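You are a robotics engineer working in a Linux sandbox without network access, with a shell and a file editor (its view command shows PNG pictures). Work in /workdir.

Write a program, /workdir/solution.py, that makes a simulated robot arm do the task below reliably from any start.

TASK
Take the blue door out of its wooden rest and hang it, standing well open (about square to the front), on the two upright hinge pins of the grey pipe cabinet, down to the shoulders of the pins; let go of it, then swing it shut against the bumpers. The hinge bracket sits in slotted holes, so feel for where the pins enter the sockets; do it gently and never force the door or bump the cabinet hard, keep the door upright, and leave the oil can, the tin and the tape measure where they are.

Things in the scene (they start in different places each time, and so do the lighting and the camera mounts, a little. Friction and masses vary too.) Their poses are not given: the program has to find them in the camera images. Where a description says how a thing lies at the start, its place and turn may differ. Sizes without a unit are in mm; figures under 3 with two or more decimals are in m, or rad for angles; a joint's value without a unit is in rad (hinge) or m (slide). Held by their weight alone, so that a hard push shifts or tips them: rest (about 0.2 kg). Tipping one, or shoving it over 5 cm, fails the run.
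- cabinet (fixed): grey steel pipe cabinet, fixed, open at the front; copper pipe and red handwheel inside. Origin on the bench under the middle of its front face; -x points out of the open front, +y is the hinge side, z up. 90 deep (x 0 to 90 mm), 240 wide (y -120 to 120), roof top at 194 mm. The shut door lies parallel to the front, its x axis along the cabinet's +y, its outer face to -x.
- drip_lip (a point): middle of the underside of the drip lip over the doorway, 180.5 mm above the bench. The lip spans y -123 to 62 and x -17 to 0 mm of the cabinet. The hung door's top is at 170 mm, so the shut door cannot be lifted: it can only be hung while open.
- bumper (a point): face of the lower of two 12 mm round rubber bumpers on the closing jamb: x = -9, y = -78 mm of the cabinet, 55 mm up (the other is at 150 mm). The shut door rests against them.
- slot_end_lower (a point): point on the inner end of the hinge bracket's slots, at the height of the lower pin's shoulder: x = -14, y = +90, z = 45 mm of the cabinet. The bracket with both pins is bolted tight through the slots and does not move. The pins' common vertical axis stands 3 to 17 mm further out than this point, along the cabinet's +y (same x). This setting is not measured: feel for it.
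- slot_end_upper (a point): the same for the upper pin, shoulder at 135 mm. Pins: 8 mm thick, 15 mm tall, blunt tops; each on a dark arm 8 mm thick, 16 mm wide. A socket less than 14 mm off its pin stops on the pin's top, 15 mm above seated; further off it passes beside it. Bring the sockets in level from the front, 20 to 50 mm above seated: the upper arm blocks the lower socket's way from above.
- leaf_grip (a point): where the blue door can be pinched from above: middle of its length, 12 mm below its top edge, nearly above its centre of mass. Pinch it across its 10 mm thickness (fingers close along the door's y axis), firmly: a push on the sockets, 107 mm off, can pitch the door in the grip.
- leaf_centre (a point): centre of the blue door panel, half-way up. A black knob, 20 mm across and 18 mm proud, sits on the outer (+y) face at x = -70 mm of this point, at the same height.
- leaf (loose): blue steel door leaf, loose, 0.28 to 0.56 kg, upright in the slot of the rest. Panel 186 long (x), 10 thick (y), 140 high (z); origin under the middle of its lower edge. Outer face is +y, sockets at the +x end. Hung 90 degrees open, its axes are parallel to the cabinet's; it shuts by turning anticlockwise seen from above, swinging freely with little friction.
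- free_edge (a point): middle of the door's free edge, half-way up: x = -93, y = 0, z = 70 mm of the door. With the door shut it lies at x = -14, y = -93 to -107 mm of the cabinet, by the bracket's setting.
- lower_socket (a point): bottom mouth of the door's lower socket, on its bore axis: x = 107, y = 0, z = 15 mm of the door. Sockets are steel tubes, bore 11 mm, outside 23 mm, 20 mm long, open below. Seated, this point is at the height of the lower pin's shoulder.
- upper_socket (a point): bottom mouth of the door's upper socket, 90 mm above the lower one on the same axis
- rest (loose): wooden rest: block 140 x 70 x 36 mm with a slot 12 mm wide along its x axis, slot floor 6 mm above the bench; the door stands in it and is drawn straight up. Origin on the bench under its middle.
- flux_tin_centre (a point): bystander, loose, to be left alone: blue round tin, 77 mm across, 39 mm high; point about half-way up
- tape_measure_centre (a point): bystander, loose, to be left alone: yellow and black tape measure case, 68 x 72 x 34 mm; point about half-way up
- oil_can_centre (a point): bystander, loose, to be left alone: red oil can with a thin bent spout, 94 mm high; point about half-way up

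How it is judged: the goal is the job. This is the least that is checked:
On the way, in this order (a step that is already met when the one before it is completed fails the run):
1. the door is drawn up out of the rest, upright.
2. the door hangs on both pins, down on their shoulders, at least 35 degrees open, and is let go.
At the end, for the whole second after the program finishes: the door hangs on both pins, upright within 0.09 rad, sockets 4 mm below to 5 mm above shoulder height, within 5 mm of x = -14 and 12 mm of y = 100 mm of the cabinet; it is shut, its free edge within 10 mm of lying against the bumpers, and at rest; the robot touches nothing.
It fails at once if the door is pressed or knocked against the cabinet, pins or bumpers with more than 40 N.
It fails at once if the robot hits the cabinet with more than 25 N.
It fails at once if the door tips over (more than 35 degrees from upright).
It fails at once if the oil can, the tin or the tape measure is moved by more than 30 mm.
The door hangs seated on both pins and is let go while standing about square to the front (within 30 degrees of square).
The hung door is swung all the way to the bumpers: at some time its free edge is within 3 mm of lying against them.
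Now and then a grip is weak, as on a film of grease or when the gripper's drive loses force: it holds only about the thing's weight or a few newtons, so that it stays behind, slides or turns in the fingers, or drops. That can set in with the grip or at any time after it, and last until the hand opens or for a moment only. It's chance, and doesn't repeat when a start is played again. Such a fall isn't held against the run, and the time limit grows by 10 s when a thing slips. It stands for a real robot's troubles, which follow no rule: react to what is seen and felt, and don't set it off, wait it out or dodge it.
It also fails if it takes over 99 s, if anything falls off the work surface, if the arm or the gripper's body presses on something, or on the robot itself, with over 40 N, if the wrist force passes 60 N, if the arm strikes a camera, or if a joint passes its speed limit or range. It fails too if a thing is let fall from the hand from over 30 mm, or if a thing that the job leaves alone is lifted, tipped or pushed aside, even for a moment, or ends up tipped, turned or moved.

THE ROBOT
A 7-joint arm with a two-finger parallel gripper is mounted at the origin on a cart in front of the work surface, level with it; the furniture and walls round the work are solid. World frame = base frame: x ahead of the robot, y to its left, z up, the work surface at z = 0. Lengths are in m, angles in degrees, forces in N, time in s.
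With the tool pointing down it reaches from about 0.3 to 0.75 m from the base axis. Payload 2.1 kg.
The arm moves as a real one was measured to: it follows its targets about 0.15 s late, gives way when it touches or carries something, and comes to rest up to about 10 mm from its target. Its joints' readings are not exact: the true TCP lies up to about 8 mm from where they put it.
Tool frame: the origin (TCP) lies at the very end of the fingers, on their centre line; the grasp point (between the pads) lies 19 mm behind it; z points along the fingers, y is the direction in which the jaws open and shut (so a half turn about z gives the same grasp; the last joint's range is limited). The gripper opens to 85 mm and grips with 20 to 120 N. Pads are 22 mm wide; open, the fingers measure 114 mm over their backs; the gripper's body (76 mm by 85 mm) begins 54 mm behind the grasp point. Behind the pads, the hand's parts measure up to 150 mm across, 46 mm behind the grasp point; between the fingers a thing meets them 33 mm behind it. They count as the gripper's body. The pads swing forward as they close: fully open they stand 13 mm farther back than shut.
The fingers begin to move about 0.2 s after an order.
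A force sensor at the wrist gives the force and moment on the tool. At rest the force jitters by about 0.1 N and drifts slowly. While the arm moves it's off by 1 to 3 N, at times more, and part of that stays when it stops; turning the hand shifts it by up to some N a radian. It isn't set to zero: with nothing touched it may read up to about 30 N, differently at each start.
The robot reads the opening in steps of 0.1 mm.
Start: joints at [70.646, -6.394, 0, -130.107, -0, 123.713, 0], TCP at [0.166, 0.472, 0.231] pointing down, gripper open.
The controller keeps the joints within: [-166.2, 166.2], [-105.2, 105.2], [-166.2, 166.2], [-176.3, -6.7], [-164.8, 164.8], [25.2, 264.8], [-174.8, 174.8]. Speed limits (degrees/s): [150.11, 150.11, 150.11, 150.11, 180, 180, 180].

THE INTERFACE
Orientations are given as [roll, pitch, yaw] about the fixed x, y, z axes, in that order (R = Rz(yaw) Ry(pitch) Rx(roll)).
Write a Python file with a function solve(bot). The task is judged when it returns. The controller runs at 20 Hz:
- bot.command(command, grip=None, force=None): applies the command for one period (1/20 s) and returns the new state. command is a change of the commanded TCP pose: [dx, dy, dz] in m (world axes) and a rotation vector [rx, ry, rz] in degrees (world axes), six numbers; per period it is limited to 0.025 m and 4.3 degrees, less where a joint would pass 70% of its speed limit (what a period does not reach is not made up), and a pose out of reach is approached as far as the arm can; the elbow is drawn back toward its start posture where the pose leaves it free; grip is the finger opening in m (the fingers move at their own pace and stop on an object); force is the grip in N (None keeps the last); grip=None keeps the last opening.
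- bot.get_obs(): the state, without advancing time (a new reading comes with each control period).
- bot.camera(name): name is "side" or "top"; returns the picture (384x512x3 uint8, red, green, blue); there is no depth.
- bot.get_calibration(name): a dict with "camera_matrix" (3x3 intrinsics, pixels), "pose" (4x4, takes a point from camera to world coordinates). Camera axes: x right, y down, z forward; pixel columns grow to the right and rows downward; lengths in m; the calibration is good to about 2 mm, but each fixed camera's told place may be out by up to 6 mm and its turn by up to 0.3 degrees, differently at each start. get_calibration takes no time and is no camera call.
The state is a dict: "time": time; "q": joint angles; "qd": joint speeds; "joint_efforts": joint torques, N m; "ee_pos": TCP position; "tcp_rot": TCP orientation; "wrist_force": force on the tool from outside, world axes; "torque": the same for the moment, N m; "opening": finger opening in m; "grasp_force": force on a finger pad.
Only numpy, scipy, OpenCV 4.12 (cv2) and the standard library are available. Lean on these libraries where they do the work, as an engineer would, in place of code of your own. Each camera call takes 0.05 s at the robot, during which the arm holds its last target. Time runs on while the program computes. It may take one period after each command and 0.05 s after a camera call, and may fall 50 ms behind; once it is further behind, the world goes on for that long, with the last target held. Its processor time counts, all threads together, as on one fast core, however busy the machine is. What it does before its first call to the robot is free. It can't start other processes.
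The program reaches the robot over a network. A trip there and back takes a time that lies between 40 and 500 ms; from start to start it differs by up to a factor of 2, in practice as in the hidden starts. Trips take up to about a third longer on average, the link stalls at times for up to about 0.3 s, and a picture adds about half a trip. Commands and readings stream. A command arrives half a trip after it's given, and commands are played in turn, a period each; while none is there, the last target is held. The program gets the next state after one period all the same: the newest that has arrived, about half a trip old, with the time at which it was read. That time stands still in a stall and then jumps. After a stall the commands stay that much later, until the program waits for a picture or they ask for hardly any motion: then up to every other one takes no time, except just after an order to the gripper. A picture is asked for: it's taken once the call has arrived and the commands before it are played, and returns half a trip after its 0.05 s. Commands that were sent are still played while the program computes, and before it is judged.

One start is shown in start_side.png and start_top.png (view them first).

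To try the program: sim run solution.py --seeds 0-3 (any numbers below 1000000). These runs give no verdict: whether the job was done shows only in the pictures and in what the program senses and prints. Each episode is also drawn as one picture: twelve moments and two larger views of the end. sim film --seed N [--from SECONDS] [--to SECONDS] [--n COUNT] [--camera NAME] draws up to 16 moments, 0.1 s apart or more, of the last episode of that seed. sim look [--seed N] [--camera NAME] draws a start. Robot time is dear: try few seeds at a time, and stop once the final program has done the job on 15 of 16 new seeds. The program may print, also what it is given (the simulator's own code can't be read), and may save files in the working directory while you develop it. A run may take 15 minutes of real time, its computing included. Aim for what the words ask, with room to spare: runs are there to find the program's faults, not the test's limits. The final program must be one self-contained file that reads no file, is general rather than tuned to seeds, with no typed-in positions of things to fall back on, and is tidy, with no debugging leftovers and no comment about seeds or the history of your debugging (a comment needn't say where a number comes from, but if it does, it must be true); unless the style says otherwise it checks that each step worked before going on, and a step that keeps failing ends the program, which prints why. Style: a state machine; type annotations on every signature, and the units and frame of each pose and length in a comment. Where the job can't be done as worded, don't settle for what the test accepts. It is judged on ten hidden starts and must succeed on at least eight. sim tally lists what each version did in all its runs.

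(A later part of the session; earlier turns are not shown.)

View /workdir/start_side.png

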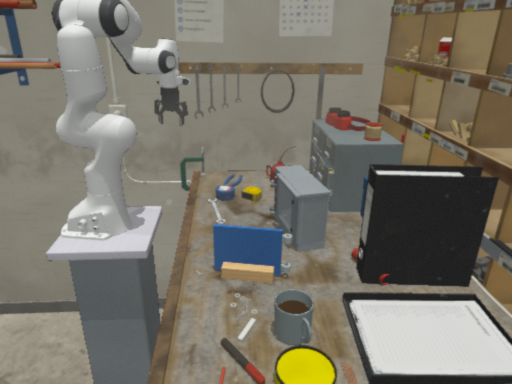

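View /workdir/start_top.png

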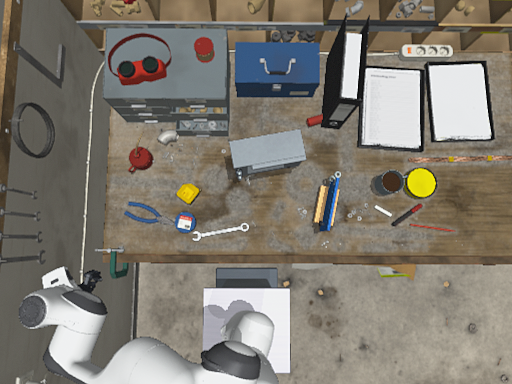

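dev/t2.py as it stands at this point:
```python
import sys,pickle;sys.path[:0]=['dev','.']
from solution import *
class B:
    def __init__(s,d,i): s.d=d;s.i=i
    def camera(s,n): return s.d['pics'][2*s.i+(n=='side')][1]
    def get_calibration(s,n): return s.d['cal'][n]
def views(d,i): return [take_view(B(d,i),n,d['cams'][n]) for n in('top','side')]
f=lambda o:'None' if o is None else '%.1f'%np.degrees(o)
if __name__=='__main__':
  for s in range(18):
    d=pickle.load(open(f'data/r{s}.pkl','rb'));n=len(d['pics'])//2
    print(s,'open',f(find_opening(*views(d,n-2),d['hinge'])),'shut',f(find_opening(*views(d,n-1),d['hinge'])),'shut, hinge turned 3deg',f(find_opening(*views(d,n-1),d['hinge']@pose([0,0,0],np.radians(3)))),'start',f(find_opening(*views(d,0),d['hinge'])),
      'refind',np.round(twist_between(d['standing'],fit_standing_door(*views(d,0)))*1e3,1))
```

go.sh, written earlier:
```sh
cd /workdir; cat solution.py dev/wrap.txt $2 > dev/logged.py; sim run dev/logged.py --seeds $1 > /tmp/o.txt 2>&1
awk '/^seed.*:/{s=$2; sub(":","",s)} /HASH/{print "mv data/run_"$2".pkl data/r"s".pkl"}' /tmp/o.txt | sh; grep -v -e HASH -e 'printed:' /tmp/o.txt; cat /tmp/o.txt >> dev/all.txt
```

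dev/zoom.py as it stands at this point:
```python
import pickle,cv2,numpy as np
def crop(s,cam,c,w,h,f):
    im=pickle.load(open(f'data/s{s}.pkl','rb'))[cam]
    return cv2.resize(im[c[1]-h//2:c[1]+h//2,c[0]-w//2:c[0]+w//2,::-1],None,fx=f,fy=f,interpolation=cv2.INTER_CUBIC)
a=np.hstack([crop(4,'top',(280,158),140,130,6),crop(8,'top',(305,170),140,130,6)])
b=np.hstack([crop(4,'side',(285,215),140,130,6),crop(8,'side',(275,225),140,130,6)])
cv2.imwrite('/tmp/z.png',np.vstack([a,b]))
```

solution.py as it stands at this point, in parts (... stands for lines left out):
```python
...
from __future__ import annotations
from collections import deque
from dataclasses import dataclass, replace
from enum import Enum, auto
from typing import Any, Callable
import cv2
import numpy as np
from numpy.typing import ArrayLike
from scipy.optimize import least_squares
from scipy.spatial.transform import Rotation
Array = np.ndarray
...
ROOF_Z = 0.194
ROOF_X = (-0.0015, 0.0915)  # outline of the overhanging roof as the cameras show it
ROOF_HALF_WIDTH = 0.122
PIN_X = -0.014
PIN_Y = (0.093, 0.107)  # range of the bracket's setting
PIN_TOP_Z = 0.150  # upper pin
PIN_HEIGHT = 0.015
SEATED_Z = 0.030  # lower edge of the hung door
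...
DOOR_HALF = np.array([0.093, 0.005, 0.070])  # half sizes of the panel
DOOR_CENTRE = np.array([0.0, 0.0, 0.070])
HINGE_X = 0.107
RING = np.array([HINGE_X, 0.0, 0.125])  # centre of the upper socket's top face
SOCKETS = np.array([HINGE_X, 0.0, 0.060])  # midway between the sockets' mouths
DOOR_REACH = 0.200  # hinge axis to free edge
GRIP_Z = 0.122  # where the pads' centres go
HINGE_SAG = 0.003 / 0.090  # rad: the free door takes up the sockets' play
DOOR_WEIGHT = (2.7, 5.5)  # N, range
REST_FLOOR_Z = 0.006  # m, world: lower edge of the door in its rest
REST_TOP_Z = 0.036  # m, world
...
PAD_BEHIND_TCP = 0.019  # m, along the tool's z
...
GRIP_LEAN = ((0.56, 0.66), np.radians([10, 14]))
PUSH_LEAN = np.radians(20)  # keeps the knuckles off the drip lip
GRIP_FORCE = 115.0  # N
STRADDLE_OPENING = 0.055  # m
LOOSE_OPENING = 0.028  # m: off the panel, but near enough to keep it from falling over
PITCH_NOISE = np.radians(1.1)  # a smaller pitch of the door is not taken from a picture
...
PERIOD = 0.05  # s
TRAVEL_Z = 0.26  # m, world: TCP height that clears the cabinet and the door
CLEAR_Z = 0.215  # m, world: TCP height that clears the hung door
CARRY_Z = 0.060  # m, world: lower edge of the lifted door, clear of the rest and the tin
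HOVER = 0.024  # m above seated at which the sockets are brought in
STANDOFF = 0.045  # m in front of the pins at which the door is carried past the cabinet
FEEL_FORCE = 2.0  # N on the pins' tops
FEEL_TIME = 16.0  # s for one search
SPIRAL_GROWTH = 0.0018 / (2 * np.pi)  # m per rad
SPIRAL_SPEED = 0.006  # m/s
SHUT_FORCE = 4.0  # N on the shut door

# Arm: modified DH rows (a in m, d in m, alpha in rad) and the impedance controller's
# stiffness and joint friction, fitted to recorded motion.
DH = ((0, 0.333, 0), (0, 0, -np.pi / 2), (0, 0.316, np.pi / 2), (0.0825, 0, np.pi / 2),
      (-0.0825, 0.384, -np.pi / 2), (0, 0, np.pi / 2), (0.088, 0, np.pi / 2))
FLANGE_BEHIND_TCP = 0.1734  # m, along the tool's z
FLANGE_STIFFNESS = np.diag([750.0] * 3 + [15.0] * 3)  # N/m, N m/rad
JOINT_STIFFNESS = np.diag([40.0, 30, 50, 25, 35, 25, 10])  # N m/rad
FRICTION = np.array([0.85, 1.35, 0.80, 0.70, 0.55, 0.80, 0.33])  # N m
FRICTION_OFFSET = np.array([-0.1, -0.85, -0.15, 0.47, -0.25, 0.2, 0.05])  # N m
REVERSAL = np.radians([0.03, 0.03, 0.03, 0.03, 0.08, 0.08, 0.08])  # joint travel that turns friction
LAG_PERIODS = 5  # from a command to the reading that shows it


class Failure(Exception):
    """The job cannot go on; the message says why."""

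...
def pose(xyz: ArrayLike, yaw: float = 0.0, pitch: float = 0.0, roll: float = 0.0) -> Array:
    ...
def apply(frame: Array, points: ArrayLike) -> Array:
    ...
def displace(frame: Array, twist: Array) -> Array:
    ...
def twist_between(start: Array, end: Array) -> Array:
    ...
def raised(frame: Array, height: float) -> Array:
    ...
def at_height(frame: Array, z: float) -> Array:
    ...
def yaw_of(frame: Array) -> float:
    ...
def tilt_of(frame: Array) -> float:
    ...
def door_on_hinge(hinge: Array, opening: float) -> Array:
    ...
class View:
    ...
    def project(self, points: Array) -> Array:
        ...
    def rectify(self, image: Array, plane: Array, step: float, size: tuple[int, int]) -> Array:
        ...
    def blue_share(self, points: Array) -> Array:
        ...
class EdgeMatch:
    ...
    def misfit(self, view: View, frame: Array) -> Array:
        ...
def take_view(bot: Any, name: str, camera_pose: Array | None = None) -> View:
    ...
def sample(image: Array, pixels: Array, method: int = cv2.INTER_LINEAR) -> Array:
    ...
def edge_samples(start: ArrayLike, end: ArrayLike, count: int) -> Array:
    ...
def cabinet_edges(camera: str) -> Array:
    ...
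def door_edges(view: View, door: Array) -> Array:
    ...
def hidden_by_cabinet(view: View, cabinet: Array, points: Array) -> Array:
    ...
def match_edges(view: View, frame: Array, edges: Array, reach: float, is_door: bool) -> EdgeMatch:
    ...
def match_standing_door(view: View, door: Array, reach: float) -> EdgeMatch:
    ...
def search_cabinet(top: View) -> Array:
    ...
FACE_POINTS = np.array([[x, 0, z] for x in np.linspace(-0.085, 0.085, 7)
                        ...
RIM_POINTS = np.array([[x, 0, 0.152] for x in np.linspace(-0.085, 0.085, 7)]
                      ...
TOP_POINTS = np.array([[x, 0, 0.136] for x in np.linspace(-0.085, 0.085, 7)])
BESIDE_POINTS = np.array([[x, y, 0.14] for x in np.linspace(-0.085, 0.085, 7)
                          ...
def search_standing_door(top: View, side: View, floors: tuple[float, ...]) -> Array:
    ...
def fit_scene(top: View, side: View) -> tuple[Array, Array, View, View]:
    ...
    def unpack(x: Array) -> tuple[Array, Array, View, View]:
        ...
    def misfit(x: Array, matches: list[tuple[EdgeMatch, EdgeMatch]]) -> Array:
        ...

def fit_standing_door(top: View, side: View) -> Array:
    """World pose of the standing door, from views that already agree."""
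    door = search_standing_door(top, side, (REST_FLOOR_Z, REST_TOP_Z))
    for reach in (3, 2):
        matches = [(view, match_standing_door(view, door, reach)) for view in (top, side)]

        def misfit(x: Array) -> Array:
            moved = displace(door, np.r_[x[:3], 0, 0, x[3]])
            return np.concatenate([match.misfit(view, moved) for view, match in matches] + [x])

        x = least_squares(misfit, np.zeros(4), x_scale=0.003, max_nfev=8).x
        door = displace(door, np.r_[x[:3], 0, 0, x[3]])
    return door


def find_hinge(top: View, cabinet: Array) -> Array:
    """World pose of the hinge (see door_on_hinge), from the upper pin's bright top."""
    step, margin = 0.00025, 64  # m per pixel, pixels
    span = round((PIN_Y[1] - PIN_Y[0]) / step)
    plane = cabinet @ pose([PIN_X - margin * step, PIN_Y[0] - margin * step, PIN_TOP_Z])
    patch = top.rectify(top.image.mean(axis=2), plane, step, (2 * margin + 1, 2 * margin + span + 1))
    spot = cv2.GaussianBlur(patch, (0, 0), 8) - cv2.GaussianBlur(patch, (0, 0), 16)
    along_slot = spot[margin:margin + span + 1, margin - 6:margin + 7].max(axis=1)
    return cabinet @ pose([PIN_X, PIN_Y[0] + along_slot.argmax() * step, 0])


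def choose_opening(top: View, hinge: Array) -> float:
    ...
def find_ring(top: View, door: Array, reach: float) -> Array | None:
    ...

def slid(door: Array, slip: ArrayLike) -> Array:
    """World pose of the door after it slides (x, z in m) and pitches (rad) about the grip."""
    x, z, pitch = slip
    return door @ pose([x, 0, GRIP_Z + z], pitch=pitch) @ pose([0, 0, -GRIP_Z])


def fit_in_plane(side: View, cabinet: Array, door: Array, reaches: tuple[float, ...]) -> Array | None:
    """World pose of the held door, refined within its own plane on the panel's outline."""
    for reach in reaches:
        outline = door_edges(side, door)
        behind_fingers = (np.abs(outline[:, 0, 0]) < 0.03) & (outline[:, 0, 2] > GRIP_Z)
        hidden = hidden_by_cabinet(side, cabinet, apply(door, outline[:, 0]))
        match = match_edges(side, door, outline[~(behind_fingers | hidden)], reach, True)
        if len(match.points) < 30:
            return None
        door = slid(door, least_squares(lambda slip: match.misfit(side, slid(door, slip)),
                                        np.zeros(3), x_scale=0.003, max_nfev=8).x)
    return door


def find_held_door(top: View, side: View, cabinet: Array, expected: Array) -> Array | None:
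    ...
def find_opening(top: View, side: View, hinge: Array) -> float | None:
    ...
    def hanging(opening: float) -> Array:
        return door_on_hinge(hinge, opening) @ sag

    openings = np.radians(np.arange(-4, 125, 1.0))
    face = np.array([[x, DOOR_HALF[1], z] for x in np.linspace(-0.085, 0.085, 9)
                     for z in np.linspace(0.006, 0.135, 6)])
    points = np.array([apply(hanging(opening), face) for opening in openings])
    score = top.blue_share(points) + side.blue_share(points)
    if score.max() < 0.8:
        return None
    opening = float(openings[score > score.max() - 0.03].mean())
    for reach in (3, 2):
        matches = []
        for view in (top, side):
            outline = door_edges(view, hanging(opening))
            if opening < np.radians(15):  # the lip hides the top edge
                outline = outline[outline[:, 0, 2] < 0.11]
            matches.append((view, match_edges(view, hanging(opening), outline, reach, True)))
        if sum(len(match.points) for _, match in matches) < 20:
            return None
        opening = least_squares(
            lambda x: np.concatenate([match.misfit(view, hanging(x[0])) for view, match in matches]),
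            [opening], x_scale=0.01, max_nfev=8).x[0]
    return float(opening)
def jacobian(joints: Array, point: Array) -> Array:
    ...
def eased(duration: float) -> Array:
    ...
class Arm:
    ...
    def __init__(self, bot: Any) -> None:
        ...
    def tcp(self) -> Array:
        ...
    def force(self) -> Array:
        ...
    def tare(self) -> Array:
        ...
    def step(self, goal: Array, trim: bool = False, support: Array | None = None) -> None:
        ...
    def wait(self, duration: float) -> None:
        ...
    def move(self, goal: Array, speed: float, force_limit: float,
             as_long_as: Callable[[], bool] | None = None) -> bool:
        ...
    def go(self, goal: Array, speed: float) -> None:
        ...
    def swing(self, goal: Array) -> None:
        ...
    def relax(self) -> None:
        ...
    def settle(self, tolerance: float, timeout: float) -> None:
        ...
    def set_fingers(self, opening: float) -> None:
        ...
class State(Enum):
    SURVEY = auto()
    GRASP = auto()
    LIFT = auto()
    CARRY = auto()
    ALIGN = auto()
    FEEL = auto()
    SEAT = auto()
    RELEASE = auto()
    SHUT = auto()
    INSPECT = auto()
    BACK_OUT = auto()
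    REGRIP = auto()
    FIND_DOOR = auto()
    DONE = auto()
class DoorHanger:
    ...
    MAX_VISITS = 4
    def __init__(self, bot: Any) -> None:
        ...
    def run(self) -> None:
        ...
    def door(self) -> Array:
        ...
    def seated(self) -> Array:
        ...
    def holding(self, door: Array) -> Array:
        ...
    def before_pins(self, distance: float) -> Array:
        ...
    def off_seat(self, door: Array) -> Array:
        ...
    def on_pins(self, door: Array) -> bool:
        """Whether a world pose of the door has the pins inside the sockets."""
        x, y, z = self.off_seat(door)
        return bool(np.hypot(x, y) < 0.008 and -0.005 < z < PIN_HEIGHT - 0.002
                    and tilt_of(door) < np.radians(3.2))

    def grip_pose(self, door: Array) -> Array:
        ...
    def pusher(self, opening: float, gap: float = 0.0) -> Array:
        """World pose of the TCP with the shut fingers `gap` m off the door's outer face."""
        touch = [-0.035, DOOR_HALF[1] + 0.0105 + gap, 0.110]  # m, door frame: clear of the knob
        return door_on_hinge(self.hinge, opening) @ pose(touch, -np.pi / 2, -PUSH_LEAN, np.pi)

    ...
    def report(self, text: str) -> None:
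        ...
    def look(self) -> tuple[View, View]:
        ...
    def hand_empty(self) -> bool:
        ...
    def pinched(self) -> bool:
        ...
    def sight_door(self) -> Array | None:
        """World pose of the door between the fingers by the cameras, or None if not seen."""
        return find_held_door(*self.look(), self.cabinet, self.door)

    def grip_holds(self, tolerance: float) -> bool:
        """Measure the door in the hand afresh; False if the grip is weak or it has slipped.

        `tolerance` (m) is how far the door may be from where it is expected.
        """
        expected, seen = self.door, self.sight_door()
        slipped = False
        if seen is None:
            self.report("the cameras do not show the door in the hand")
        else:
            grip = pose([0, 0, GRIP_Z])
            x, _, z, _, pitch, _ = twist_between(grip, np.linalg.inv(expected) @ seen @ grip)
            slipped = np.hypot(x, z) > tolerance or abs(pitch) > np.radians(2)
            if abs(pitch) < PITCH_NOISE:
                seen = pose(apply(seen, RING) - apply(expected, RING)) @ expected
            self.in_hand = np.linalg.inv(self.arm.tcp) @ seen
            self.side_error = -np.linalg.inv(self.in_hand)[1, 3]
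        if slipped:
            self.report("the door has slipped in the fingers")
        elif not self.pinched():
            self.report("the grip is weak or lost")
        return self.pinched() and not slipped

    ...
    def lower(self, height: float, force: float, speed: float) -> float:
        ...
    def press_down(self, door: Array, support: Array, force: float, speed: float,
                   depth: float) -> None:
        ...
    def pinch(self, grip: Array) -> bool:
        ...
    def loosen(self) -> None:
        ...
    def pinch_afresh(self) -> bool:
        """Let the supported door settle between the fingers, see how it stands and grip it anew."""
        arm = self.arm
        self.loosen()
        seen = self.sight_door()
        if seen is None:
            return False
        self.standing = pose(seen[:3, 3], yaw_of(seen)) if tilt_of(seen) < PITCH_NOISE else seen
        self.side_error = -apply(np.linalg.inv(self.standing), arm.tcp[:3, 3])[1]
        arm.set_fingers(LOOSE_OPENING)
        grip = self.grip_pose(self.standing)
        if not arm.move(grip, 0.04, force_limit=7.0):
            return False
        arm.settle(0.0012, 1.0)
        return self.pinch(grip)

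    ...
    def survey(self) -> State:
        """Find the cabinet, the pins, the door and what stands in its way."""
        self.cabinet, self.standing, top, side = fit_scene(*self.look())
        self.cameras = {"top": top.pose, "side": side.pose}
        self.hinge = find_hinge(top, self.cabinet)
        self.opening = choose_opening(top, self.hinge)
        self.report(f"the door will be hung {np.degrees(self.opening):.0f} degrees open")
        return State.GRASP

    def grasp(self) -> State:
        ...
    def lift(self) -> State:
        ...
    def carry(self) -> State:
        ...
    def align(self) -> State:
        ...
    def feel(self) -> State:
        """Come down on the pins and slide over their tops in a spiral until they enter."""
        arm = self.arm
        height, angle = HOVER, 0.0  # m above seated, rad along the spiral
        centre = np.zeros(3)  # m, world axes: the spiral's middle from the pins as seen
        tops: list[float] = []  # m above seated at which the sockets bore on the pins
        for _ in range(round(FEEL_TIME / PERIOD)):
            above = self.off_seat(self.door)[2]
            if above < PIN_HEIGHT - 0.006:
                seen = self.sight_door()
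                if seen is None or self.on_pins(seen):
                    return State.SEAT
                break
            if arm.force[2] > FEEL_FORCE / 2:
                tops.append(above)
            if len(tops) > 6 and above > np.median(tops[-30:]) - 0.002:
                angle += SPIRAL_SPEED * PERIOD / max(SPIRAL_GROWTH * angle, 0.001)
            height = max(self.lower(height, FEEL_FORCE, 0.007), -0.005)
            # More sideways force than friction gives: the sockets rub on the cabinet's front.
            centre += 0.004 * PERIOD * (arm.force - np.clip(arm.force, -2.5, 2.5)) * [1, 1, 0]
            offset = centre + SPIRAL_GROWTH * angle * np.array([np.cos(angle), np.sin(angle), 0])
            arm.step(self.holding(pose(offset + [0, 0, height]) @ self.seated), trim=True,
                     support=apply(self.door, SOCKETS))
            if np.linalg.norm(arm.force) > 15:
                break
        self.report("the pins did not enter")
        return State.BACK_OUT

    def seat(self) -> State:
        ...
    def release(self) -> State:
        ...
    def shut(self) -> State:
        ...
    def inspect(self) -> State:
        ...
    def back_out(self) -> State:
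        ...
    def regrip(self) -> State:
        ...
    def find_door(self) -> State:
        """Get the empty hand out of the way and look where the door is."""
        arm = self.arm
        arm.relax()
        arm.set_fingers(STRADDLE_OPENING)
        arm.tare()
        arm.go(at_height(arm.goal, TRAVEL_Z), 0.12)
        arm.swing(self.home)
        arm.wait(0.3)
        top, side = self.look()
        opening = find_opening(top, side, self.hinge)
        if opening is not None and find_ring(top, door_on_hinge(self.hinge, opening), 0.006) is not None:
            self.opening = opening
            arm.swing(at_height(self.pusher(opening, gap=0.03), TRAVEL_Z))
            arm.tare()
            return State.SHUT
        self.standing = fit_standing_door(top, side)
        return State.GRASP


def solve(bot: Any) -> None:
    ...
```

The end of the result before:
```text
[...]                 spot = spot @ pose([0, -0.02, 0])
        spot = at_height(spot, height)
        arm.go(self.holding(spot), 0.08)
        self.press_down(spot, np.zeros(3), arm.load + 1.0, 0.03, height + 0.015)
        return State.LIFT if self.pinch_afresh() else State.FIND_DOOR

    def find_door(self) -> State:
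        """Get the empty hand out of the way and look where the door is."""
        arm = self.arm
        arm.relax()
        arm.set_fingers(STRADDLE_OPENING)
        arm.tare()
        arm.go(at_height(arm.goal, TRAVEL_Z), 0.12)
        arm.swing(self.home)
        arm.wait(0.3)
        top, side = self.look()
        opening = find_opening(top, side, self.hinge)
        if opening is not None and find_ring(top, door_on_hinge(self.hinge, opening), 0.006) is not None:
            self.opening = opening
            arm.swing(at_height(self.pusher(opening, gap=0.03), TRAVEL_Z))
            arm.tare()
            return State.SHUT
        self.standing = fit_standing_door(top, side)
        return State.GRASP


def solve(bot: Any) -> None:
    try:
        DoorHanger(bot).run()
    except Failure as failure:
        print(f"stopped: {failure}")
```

```bash
cd /workdir; python3 - <<'E'
s=open('solution.py').read()
def R(a,b):
    global s
    assert s.count(a)==1,(s.count(a),a)
    s=s.replace(a,b)
R("-0.005 < z < PIN_HEIGHT - 0.002","-0.005 < z < PIN_HEIGHT - 0.005")
R("if above < PIN_HEIGHT - 0.006:","if above < PIN_HEIGHT / 2:")
R('''        return find_held_door(*self.look(), self.cabinet, self.door)
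''','''        top, side = self.look()
        self.arm.state = self.bot.get_obs()
        return find_held_door(top, side, self.cabinet, self.door)
''')
R('''        expected, seen = self.door, self.sight_door()
''','''        seen = self.sight_door()
        expected = self.door
''')
R('''        self.hinge = find_hinge(top, self.cabinet)
''','''        if find_ring(top, self.standing, 0.008) is None:
            raise Failure("the door's sockets do not point away from the robot")
        self.hinge = find_hinge(top, self.cabinet)
''')
R('''        if opening is not None and find_ring(top, door_on_hinge(self.hinge, opening), 0.006) is not None:
''','''        if opening is not None and find_ring(top, self.seated, 0.006) is not None:
''')
R('''REVERSAL = np.radians([0.03, 0.03, 0.03, 0.03, 0.08, 0.08, 0.08])  # joint travel that turns friction''','''REVERSAL = np.radians([0.03] * 4 + [0.08] * 3)  # joint travel over which friction turns round''')
R('''    patch = top.rectify(top.image.mean(axis=2), plane, step, (2 * margin + 1, 2 * margin + span + 1))
''','''    size = (2 * margin + 1, 2 * margin + span + 1)
    patch = top.rectify(top.image.mean(axis=2), plane, step, size)
''')
R('''def fit_in_plane(side: View, cabinet: Array, door: Array, reaches: tuple[float, ...]) -> Array | None:''','''def fit_in_plane(side: View, cabinet: Array, door: Array,
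                 reaches: tuple[float, ...]) -> Array | None:''')
R('''        opening = least_squares(
            lambda x: np.concatenate([match.misfit(view, hanging(x[0])) for view, match in matches]),
            [opening], x_scale=0.01, max_nfev=8).x[0]
''','''
        def misfit(x: Array) -> Array:
            return np.concatenate([match.misfit(view, hanging(x[0])) for view, match in matches])

        opening = least_squares(misfit, [opening], x_scale=0.01, max_nfev=8).x[0]
''')
R('''        door = slid(door, least_squares(lambda slip: match.misfit(side, slid(door, slip)),
                                        np.zeros(3), x_scale=0.003, max_nfev=8).x)
''','''
        def misfit(slip: Array) -> Array:
            return match.misfit(side, slid(door, slip))

        door = slid(door, least_squares(misfit, np.zeros(3), x_scale=0.003, max_nfev=8).x)
''')
R("# stiffness and joint friction, fitted to recorded motion.","# stiffness and joint friction, estimated from recorded motion.")
R('''        return door_on_hinge(self.hinge, opening) @ pose(touch''','''        return door_on_hinge(self.hinge, opening) @ pose(touch''')
open('solution.py','w').write(s)
E
cat > dev/inj_A.txt <<'E'

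# grip lets go at the start of the first lift; a slip is reported at ALIGN
_lift=DoorHanger.lift;_n=[0,0]
def lift(self):
    _n[0]+=1
    if _n[0]==1: print('INJECT stay behind');self.arm.opening=.014;self.arm.wait(.1)
    return _lift(self)
DoorHanger.lift=lift
_gh=DoorHanger.grip_holds
def gh(self,t):
    if t<.005:
        _n[1]+=1
        if _n[1]==1:
            print('INJECT brief opening');a=self.arm;a.opening=.0105;a.wait(.1);a.opening=0;a.wait(.6)
    return _gh(self,t)
DoorHanger.grip_holds=gh
E
cat > dev/inj_B.txt <<'E'

# grip lets go for good part of the way up the first lift
_p=DoorHanger.pinched;_n=[0]
def p(self):
    a=self.arm
    if _n[0]==0 and a.load>0 and a.goal[2,3]>.128: _n[0]=1;print('INJECT drop in slot');a.opening=.013
    return _p(self)
DoorHanger.pinched=p
_gh=DoorHanger.grip_holds;_m=[0]
def gh(self,t):
    r=_gh(self,t)
    if t<.005 and _m[0]==0: _m[0]=1;print('INJECT slip report');return False
    return r
DoorHanger.grip_holds=gh
E
sh dev/go.sh 21 dev/inj_A.txt; sh dev/go.sh 12 dev/inj_B.txt
```

```text
seed 21: ran (70.25 s, 0.62 s of it while the program computed)
  peaks (forces smoothed over 0.04 s; joint_speed as a share of its limit): {'wrist_N': 6.67, 'joint_speed': 0.36}
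      0.0 s  SURVEY
      0.0 s  the door will be hung 90 degrees open
      0.0 s  GRASP
      8.7 s  LIFT
    INJECT stay behind
     10.1 s  the grip is weak or lost
     10.1 s  the door has stayed behind
     12.1 s  GRASP
     17.6 s  LIFT
     19.8 s  CARRY
     23.9 s  ALIGN
    INJECT brief opening
     27.3 s  the door has slipped in the fingers
     27.3 s  BACK_OUT
     29.8 s  REGRIP
     36.1 s  LIFT
     38.3 s  CARRY
     40.1 s  ALIGN
     43.8 s  FEEL
     46.8 s  SEAT
     48.7 s  seated within 2.0 mm, bearing 3.6 N
     48.7 s  RELEASE
     51.4 s  the door hangs by itself, 89 degrees open
     51.4 s  SHUT
     68.0 s  INSPECT
     68.5 s  the free edge is seen 1.5 mm from shut
     68.5 s  the door is hung and shut
seed 21 drawn, picture: /workdir/pics/film_39_21.png
1 run
seed 12: ran (74.19 s, 0.93 s of it while the program computed)
  peaks (forces smoothed over 0.04 s; joint_speed as a share of its limit): {'wrist_N': 6.35, 'joint_speed': 0.35}
      0.0 s  SURVEY
      0.0 s  the door will be hung 90 degrees open
      0.0 s  GRASP
      8.5 s  LIFT
    INJECT drop in slot
     10.6 s  the door has slipped in the fingers
     10.6 s  the door has stayed behind
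     12.6 s  GRASP
     18.1 s  LIFT
     20.4 s  CARRY
     25.5 s  ALIGN
    INJECT slip report
     28.3 s  BACK_OUT
     29.6 s  REGRIP
     36.8 s  the grip is not firm
     38.4 s  LIFT
     40.7 s  CARRY
     42.5 s  ALIGN
     46.6 s  FEEL
     50.0 s  SEAT
     51.9 s  seated within 3.8 mm, bearing 3.4 N
     51.9 s  RELEASE
     54.6 s  the door hangs by itself, 91 degrees open
     54.6 s  SHUT
     71.7 s  INSPECT
     72.2 s  the free edge is seen -0.4 mm from shut
     72.2 s  the door is hung and shut
seed 12 drawn, picture: /workdir/pics/film_40_12.png
1 run
```

```bash
cd /workdir; sh dev/go.sh 0; cat > dev/t4.py <<'E'
import sys;sys.path[:0]=['dev','.']
from t2 import *
d=pickle.load(open('data/r12.pkl','rb'));i=[k for k,t in d['marks'] if 'not firm' in t][0]
print([(round(l['o']['opening']*1e3,1),round(l['o']['grasp_force'])) for l in d['log'][i-16:i+4]])
d=pickle.load(open('data/r0.pkl','rb'));n=len(d['pics'])//2
a,b=views(d,0)[0].image,views(d,n-1)[0].image
t=a[195:222,221:249];m=cv2.matchTemplate(cv2.resize(b[185:232,211:259],None,fx=8,fy=8,interpolation=2),cv2.resize(t,None,fx=8,fy=8,interpolation=2),cv2.TM_CCOEFF_NORMED)
_,s,_,l=cv2.minMaxLoc(m);print('tin shift mm',(np.array(l)/8-10)*3.6,s)
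E
python3 dev/t4.py; awk 'length>100' solution.py; grep -n -i -E 'seed|DBG' solution.py
```

```text
seed 0: ran (45.44 s, 0.53 s of it while the program computed)
  peaks (forces smoothed over 0.04 s; joint_speed as a share of its limit): {'wrist_N': 6.91, 'joint_speed': 0.39}
      0.0 s  SURVEY
      0.0 s  the door will be hung 67 degrees open
      0.0 s  GRASP
      8.5 s  LIFT
     10.8 s  CARRY
     15.7 s  ALIGN
     19.5 s  FEEL
     22.7 s  SEAT
     24.6 s  seated within 2.7 mm, bearing 3.4 N
     24.6 s  RELEASE
     27.3 s  the door hangs by itself, 68 degrees open
     27.3 s  SHUT
     43.0 s  INSPECT
     43.5 s  the free edge is seen 0.6 mm from shut
     43.5 s  the door is hung and shut
seed 0 drawn, picture: /workdir/pics/film_41_0.png
1 run
[(28.1, 0), (28.1, 0), (24.9, 0), (21.4, 0), (17.8, 0), (14.4, 0), (10.8, 1), (8.9, 91), (8.6, 112), (8.6, 112), (8.6, 112), (9.3, 61), (9.7, 24), (9.7, 22), (9.7, 22), (9.7, 22), (9.7, 22), (9.7, 22), (9.7, 22), (9.7, 22)]
tin shift mm [0. 0.] 0.9997625946998596
```

```bash
cd /workdir; sim run solution.py --seeds 100-107 > dev/final_a.txt; grep -v -E ' s  (SURVEY|GRASP|LIFT|CARRY|ALIGN|RELEASE|SHUT|INSPECT)$|printed:' dev/final_a.txt
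```

```text
seed 100: ran (53.0 s, 0.76 s of it while the program computed)
  peaks (forces smoothed over 0.04 s; joint_speed as a share of its limit): {'wrist_N': 5.8, 'joint_speed': 0.37}
      0.0 s  the door will be hung 90 degrees open
     11.3 s  the door has slipped in the fingers
     11.3 s  REGRIP
     25.9 s  FEEL
     29.2 s  SEAT
     31.1 s  seated within 1.0 mm, bearing 3.4 N
     33.9 s  the door hangs by itself, 91 degrees open
     51.4 s  the free edge is seen 0.3 mm from shut
     51.4 s  the door is hung and shut
seed 101: ran (46.33 s, 0.64 s of it while the program computed)
  peaks (forces smoothed over 0.04 s; joint_speed as a share of its limit): {'wrist_N': 7.29, 'joint_speed': 0.37}
      0.0 s  the door will be hung 90 degrees open
     19.0 s  FEEL
     22.4 s  SEAT
     24.3 s  seated within 1.4 mm, bearing 3.4 N
     27.0 s  the door hangs by itself, 90 degrees open
     44.5 s  the free edge is seen -0.4 mm from shut
     44.5 s  the door is hung and shut
seed 102: ran (45.49 s, 0.69 s of it while the program computed)
  peaks (forces smoothed over 0.04 s; joint_speed as a share of its limit): {'wrist_N': 6.96, 'joint_speed': 0.4}
      0.0 s  the door will be hung 90 degrees open
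     18.6 s  FEEL
     21.8 s  SEAT
     23.8 s  seated within 1.0 mm, bearing 3.4 N
     26.6 s  the door hangs by itself, 90 degrees open
     43.6 s  the free edge is seen 0.7 mm from shut
     43.6 s  the door is hung and shut
seed 103: ran (52.87 s, 0.68 s of it while the program computed)
  peaks (forces smoothed over 0.04 s; joint_speed as a share of its limit): {'wrist_N': 7.86, 'joint_speed': 0.4}
      0.0 s  the door will be hung 90 degrees open
     11.0 s  the door has slipped in the fingers
     11.0 s  REGRIP
     25.4 s  FEEL
     28.5 s  SEAT
     30.4 s  seated within 3.3 mm, bearing 3.3 N
     33.1 s  the door hangs by itself, 92 degrees open
     51.0 s  the free edge is seen -0.6 mm from shut
     51.0 s  the door is hung and shut
seed 104: ran (45.46 s, 0.47 s of it while the program computed)
  peaks (forces smoothed over 0.04 s; joint_speed as a share of its limit): {'wrist_N': 6.32, 'joint_speed': 0.39}
      0.0 s  the door will be hung 90 degrees open
     17.9 s  FEEL
     21.1 s  SEAT
     23.1 s  seated within 3.0 mm, bearing 3.7 N
     25.8 s  the door hangs by itself, 91 degrees open
     43.7 s  the free edge is seen -0.1 mm from shut
     43.7 s  the door is hung and shut
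seed 105: ran (46.77 s, 0.58 s of it while the program computed)
  peaks (forces smoothed over 0.04 s; joint_speed as a share of its limit): {'wrist_N': 7.64, 'joint_speed': 0.35}
      0.0 s  the door will be hung 90 degrees open
     20.3 s  FEEL
     23.5 s  SEAT
     25.3 s  seated within 3.4 mm, bearing 3.3 N
     28.1 s  the door hangs by itself, 91 degrees open
     44.9 s  the free edge is seen 0.7 mm from shut
     44.9 s  the door is hung and shut
seed 106: ran (45.52 s, 0.51 s of it while the program computed)
  peaks (forces smoothed over 0.04 s; joint_speed as a share of its limit): {'wrist_N': 6.76, 'joint_speed': 0.39}
      0.0 s  the door will be hung 90 degrees open
     18.4 s  FEEL
     21.7 s  SEAT
     23.5 s  seated within 1.4 mm, bearing 3.1 N
     26.2 s  the door hangs by itself, 91 degrees open
     43.8 s  the free edge is seen -2.2 mm from shut
     43.8 s  the door is hung and shut
seed 107: ran (43.73 s, 0.69 s of it while the program computed)
  peaks (forces smoothed over 0.04 s; joint_speed as a share of its limit): {'wrist_N': 6.06, 'joint_speed': 0.4}
      0.0 s  the door will be hung 90 degrees open
     17.0 s  FEEL
     20.2 s  SEAT
     21.6 s  seated within 3.7 mm, bearing 3.3 N
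     24.4 s  the door hangs by itself, 90 degrees open
     42.0 s  the free edge is seen 0.8 mm from shut
     42.0 s  the door is hung and shut
seed 100 drawn, picture: /workdir/pics/film_49_100.png
seed 101 drawn, picture: /workdir/pics/film_49_101.png
seed 102 drawn, picture: /workdir/pics/film_49_102.png
seed 103 drawn, picture: /workdir/pics/film_49_103.png
seed 104 drawn, picture: /workdir/pics/film_49_104.png
seed 105 drawn, picture: /workdir/pics/film_49_105.png
seed 106 drawn, picture: /workdir/pics/film_49_106.png
seed 107 drawn, picture: /workdir/pics/film_49_107.png
8 run
```

```bash
cd /workdir; sim run solution.py --seeds 108-115 > dev/final_b.txt; grep -v -E ' s  (SURVEY|GRASP|LIFT|CARRY|ALIGN|RELEASE|SHUT|INSPECT)$|printed:|drawn' dev/final_b.txt
python3 - <<'E'
import cv2,glob,numpy as np
t=[]
for s in range(100,116):
    im=cv2.imread(glob.glob(f'pics/film_*_{s}.png')[0])[675:]
    x=np.hstack([im[90:300,130:480],im[150:360,800:1060]]);cv2.putText(x,str(s),(3,18),0,.6,(0,255,255),2);t.append(x)
t+=[t[0]*0]*2
cv2.imwrite('/tmp/z.png',np.vstack([np.hstack(t[i*3:i*3+3]) for i in range(6)]))
E
```

View /tmp/z.png

```text
seed 108: ran (45.02 s, 0.52 s of it while the program computed)
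  peaks (forces smoothed over 0.04 s; joint_speed as a share of its limit): {'wrist_N': 7.17, 'joint_speed': 0.38}
      0.0 s  the door will be hung 90 degrees open
     18.4 s  FEEL
     21.5 s  SEAT
     23.4 s  seated within 1.8 mm, bearing 3.1 N
     26.1 s  the door hangs by itself, 92 degrees open
     43.2 s  the free edge is seen 0.4 mm from shut
     43.2 s  the door is hung and shut
seed 109: ran (46.06 s, 0.62 s of it while the program computed)
  peaks (forces smoothed over 0.04 s; joint_speed as a share of its limit): {'wrist_N': 6.81, 'joint_speed': 0.37}
      0.0 s  the door will be hung 90 degrees open
     18.7 s  FEEL
     21.9 s  SEAT
     23.7 s  seated within 3.5 mm, bearing 3.3 N
     26.5 s  the door hangs by itself, 93 degrees open
     44.2 s  the free edge is seen -0.2 mm from shut
     44.2 s  the door is hung and shut
seed 110: ran (46.83 s, 0.56 s of it while the program computed)
  peaks (forces smoothed over 0.04 s; joint_speed as a share of its limit): {'wrist_N': 8.44, 'joint_speed': 0.4}
      0.0 s  the door will be hung 90 degrees open
     18.6 s  FEEL
     21.9 s  SEAT
     24.0 s  seated within 0.1 mm, bearing 3.5 N
     26.8 s  the door hangs by itself, 89 degrees open
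     44.8 s  the free edge is seen 0.5 mm from shut
     44.8 s  the door is hung and shut
seed 111: ran (45.08 s, 0.4 s of it while the program computed)
  peaks (forces smoothed over 0.04 s; joint_speed as a share of its limit): {'wrist_N': 6.49, 'joint_speed': 0.38}
      0.0 s  the door will be hung 90 degrees open
     18.6 s  FEEL
     21.6 s  SEAT
     23.5 s  seated within 2.4 mm, bearing 3.3 N
     26.2 s  the door hangs by itself, 92 degrees open
     43.4 s  the free edge is seen 0.3 mm from shut
     43.4 s  the door is hung and shut
seed 112: ran (45.89 s, 0.57 s of it while the program computed)
  peaks (forces smoothed over 0.04 s; joint_speed as a share of its limit): {'wrist_N': 7.83, 'joint_speed': 0.39}
      0.0 s  the door will be hung 90 degrees open
     18.7 s  FEEL
     21.8 s  SEAT
     23.9 s  seated within 1.1 mm, bearing 3.5 N
     26.6 s  the door hangs by itself, 90 degrees open
     43.9 s  the free edge is seen 0.6 mm from shut
     43.9 s  the door is hung and shut
seed 113: ran (46.45 s, 0.42 s of it while the program computed)
  peaks (forces smoothed over 0.04 s; joint_speed as a share of its limit): {'wrist_N': 8.43, 'joint_speed': 0.35}
      0.0 s  the door will be hung 90 degrees open
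     20.1 s  FEEL
     23.1 s  SEAT
     24.7 s  seated within 3.0 mm, bearing 3.1 N
     27.4 s  the door hangs by itself, 92 degrees open
     44.7 s  the free edge is seen -0.3 mm from shut
     44.7 s  the door is hung and shut
seed 114: ran (45.6 s, 0.41 s of it while the program computed)
  peaks (forces smoothed over 0.04 s; joint_speed as a share of its limit): {'wrist_N': 6.6, 'joint_speed': 0.36}
      0.0 s  the door will be hung 90 degrees open
     18.3 s  FEEL
     21.6 s  SEAT
     23.6 s  seated within 1.9 mm, bearing 3.4 N
     26.3 s  the door hangs by itself, 91 degrees open
     43.9 s  the free edge is seen -0.7 mm from shut
     43.9 s  the door is hung and shut
seed 115: ran (45.63 s, 0.48 s of it while the program computed)
  peaks (forces smoothed over 0.04 s; joint_speed as a share of its limit): {'wrist_N': 5.61, 'joint_speed': 0.4}
      0.0 s  the door will be hung 90 degrees open
      8.8 s  the grip is not firm
     19.0 s  FEEL
     22.1 s  SEAT
     24.1 s  seated within 2.0 mm, bearing 3.4 N
     26.8 s  the door hangs by itself, 90 degrees open
     44.0 s  the free edge is seen -0.3 mm from shut
     44.0 s  the door is hung and shut
8 run
```

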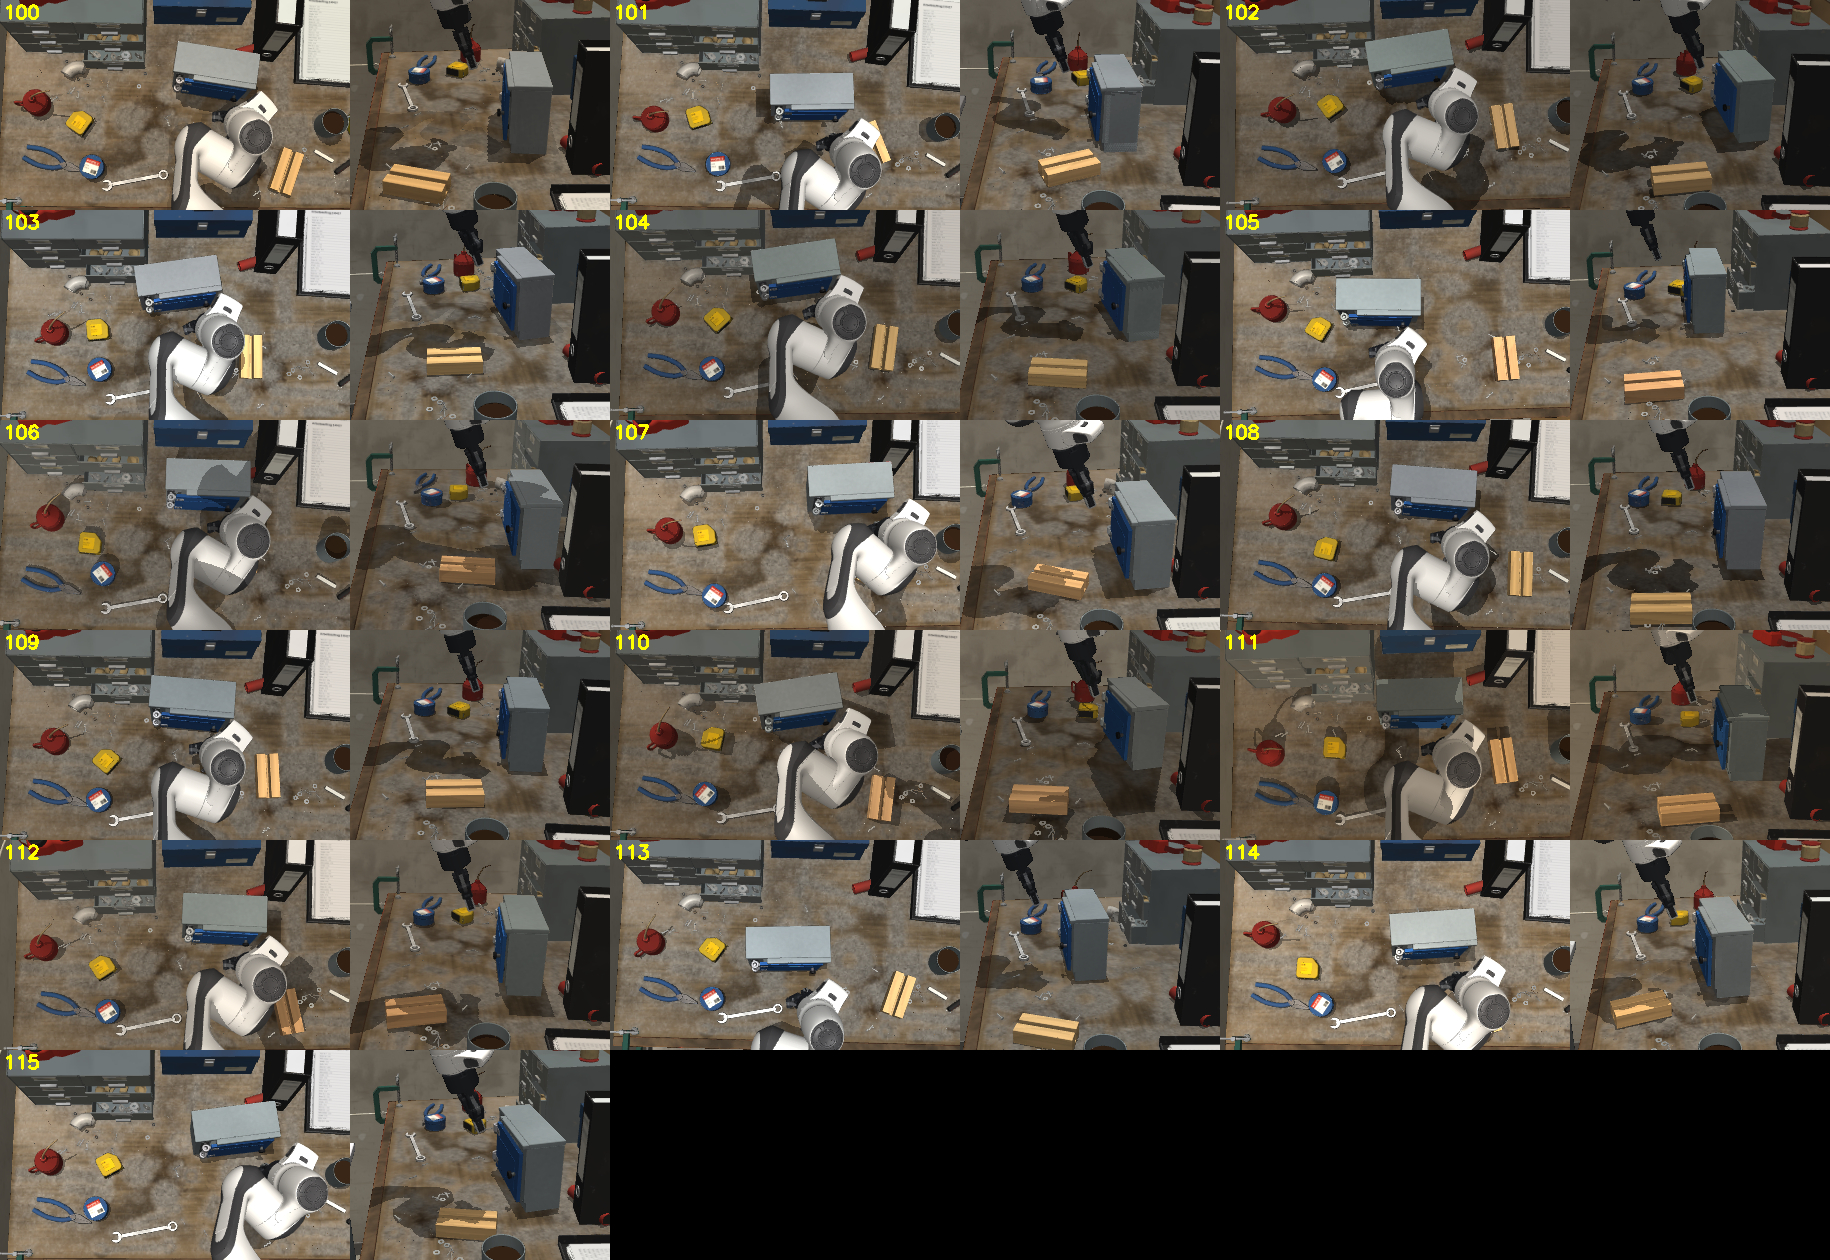

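```bash
cd /workdir; sim film --seed 100 --from 9 --to 19 --n 12 --camera side; sim tally | tail -20; python3 - <<'E'
import ast,re
src=open('solution.py').read();t=ast.parse(src)
for n in ast.walk(t):
    if isinstance(n,ast.FunctionDef):
        if n.returns is None or any(a.annotation is None and a.arg!='self' for a in n.args.args): print('unannotated',n.name)
        if len(re.findall(r'\b'+n.name+r'\b',src))<2: print('unused',n.name)
    if isinstance(n,ast.Lambda): print('lambda',n.lineno)
for c in set(re.findall(r'^([A-Z_]+) =',src,re.M)):
    if len(re.findall(r'\b'+c+r'\b',src))<2: print('unused',c)
print(len(src.splitlines()),'lines')
E
ls -t pics | head -1
```

```text
picture: /workdir/pics/part_1_100.png
versions 1-1: 4 runs
version 2, dev/capture.py: 12 runs, on seeds 4-15; peak wrist force 0 N, highest fall 0 mm, largest shift of a thing to be left alone 0 mm
version 3, dev/exp1.py: 1 runs, on seeds 3; peak wrist force 5 N, highest fall 0 mm, largest shift of a thing to be left alone 0 mm
version 4, dev/logged.py: 7 runs, on seeds 0-6; peak wrist force 8 N, highest fall 1 mm, largest shift of a thing to be left alone 1 mm
version 5, dev/logged.py: 3 runs, on seeds 7-9; peak wrist force 11 N, highest fall 0 mm, largest shift of a thing to be left alone 0 mm
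version 6, dev/logged.py: 8 runs, on seeds 10-17; peak wrist force 8 N, highest fall 1 mm, largest shift of a thing to be left alone 0 mm
version 7, dev/logged.py: 1 runs, on seeds 18; peak wrist force 8 N, highest fall 0 mm, largest shift of a thing to be left alone 0 mm
version 8, dev/logged.py: 1 runs, on seeds 19; peak wrist force 9 N, highest fall 0 mm, largest shift of a thing to be left alone 0 mm
version 9, dev/logged.py: 1 runs, on seeds 20; peak wrist force 6 N, highest fall 1 mm, largest shift of a thing to be left alone 0 mm
version 10, dev/logged.py: 1 runs, on seeds 21; peak wrist force 7 N, highest fall 8 mm, largest shift of a thing to be left alone 0 mm
version 11, dev/logged.py: 1 runs, on seeds 12; peak wrist force 6 N, highest fall 8 mm, largest shift of a thing to be left alone 0 mm
version 12, dev/logged.py: 1 runs, on seeds 0; peak wrist force 7 N, highest fall 0 mm, largest shift of a thing to be left alone 0 mm
version 13, solution.py as it stands: 16 runs, on seeds 100-115; peak wrist force 8 N, highest fall 1 mm, largest shift of a thing to be left alone 0 mm
unused solve
1120 lines
part_1_100.png
```

View /workdir/pics/part_1_100.png

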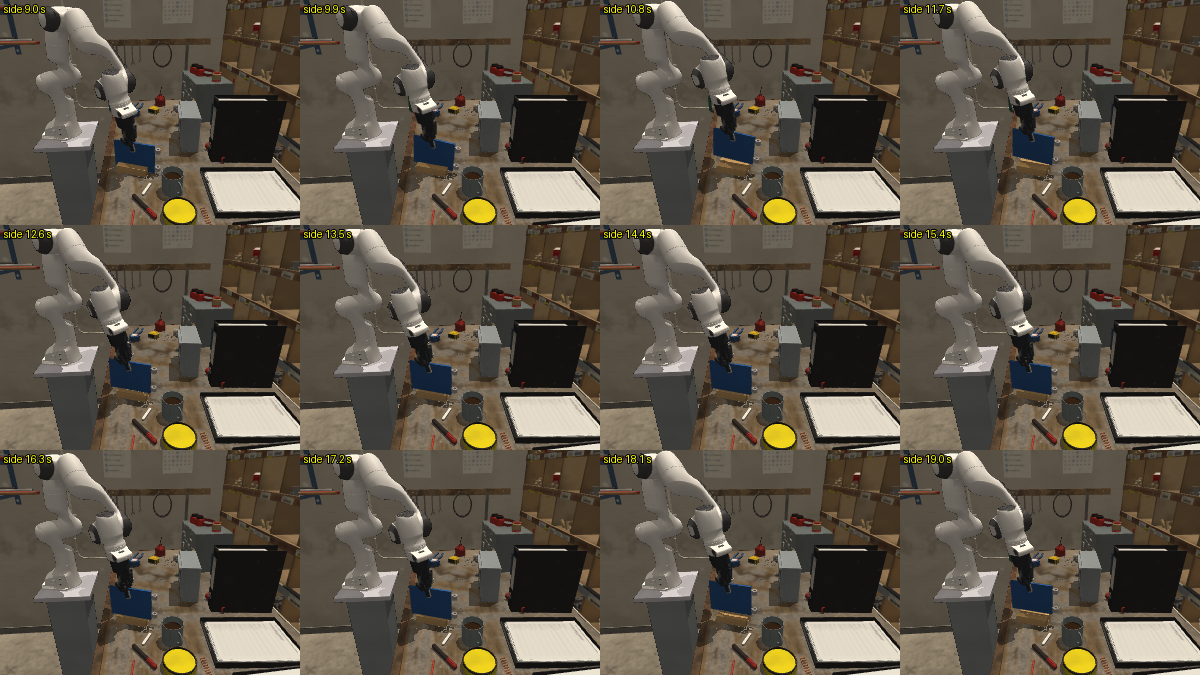

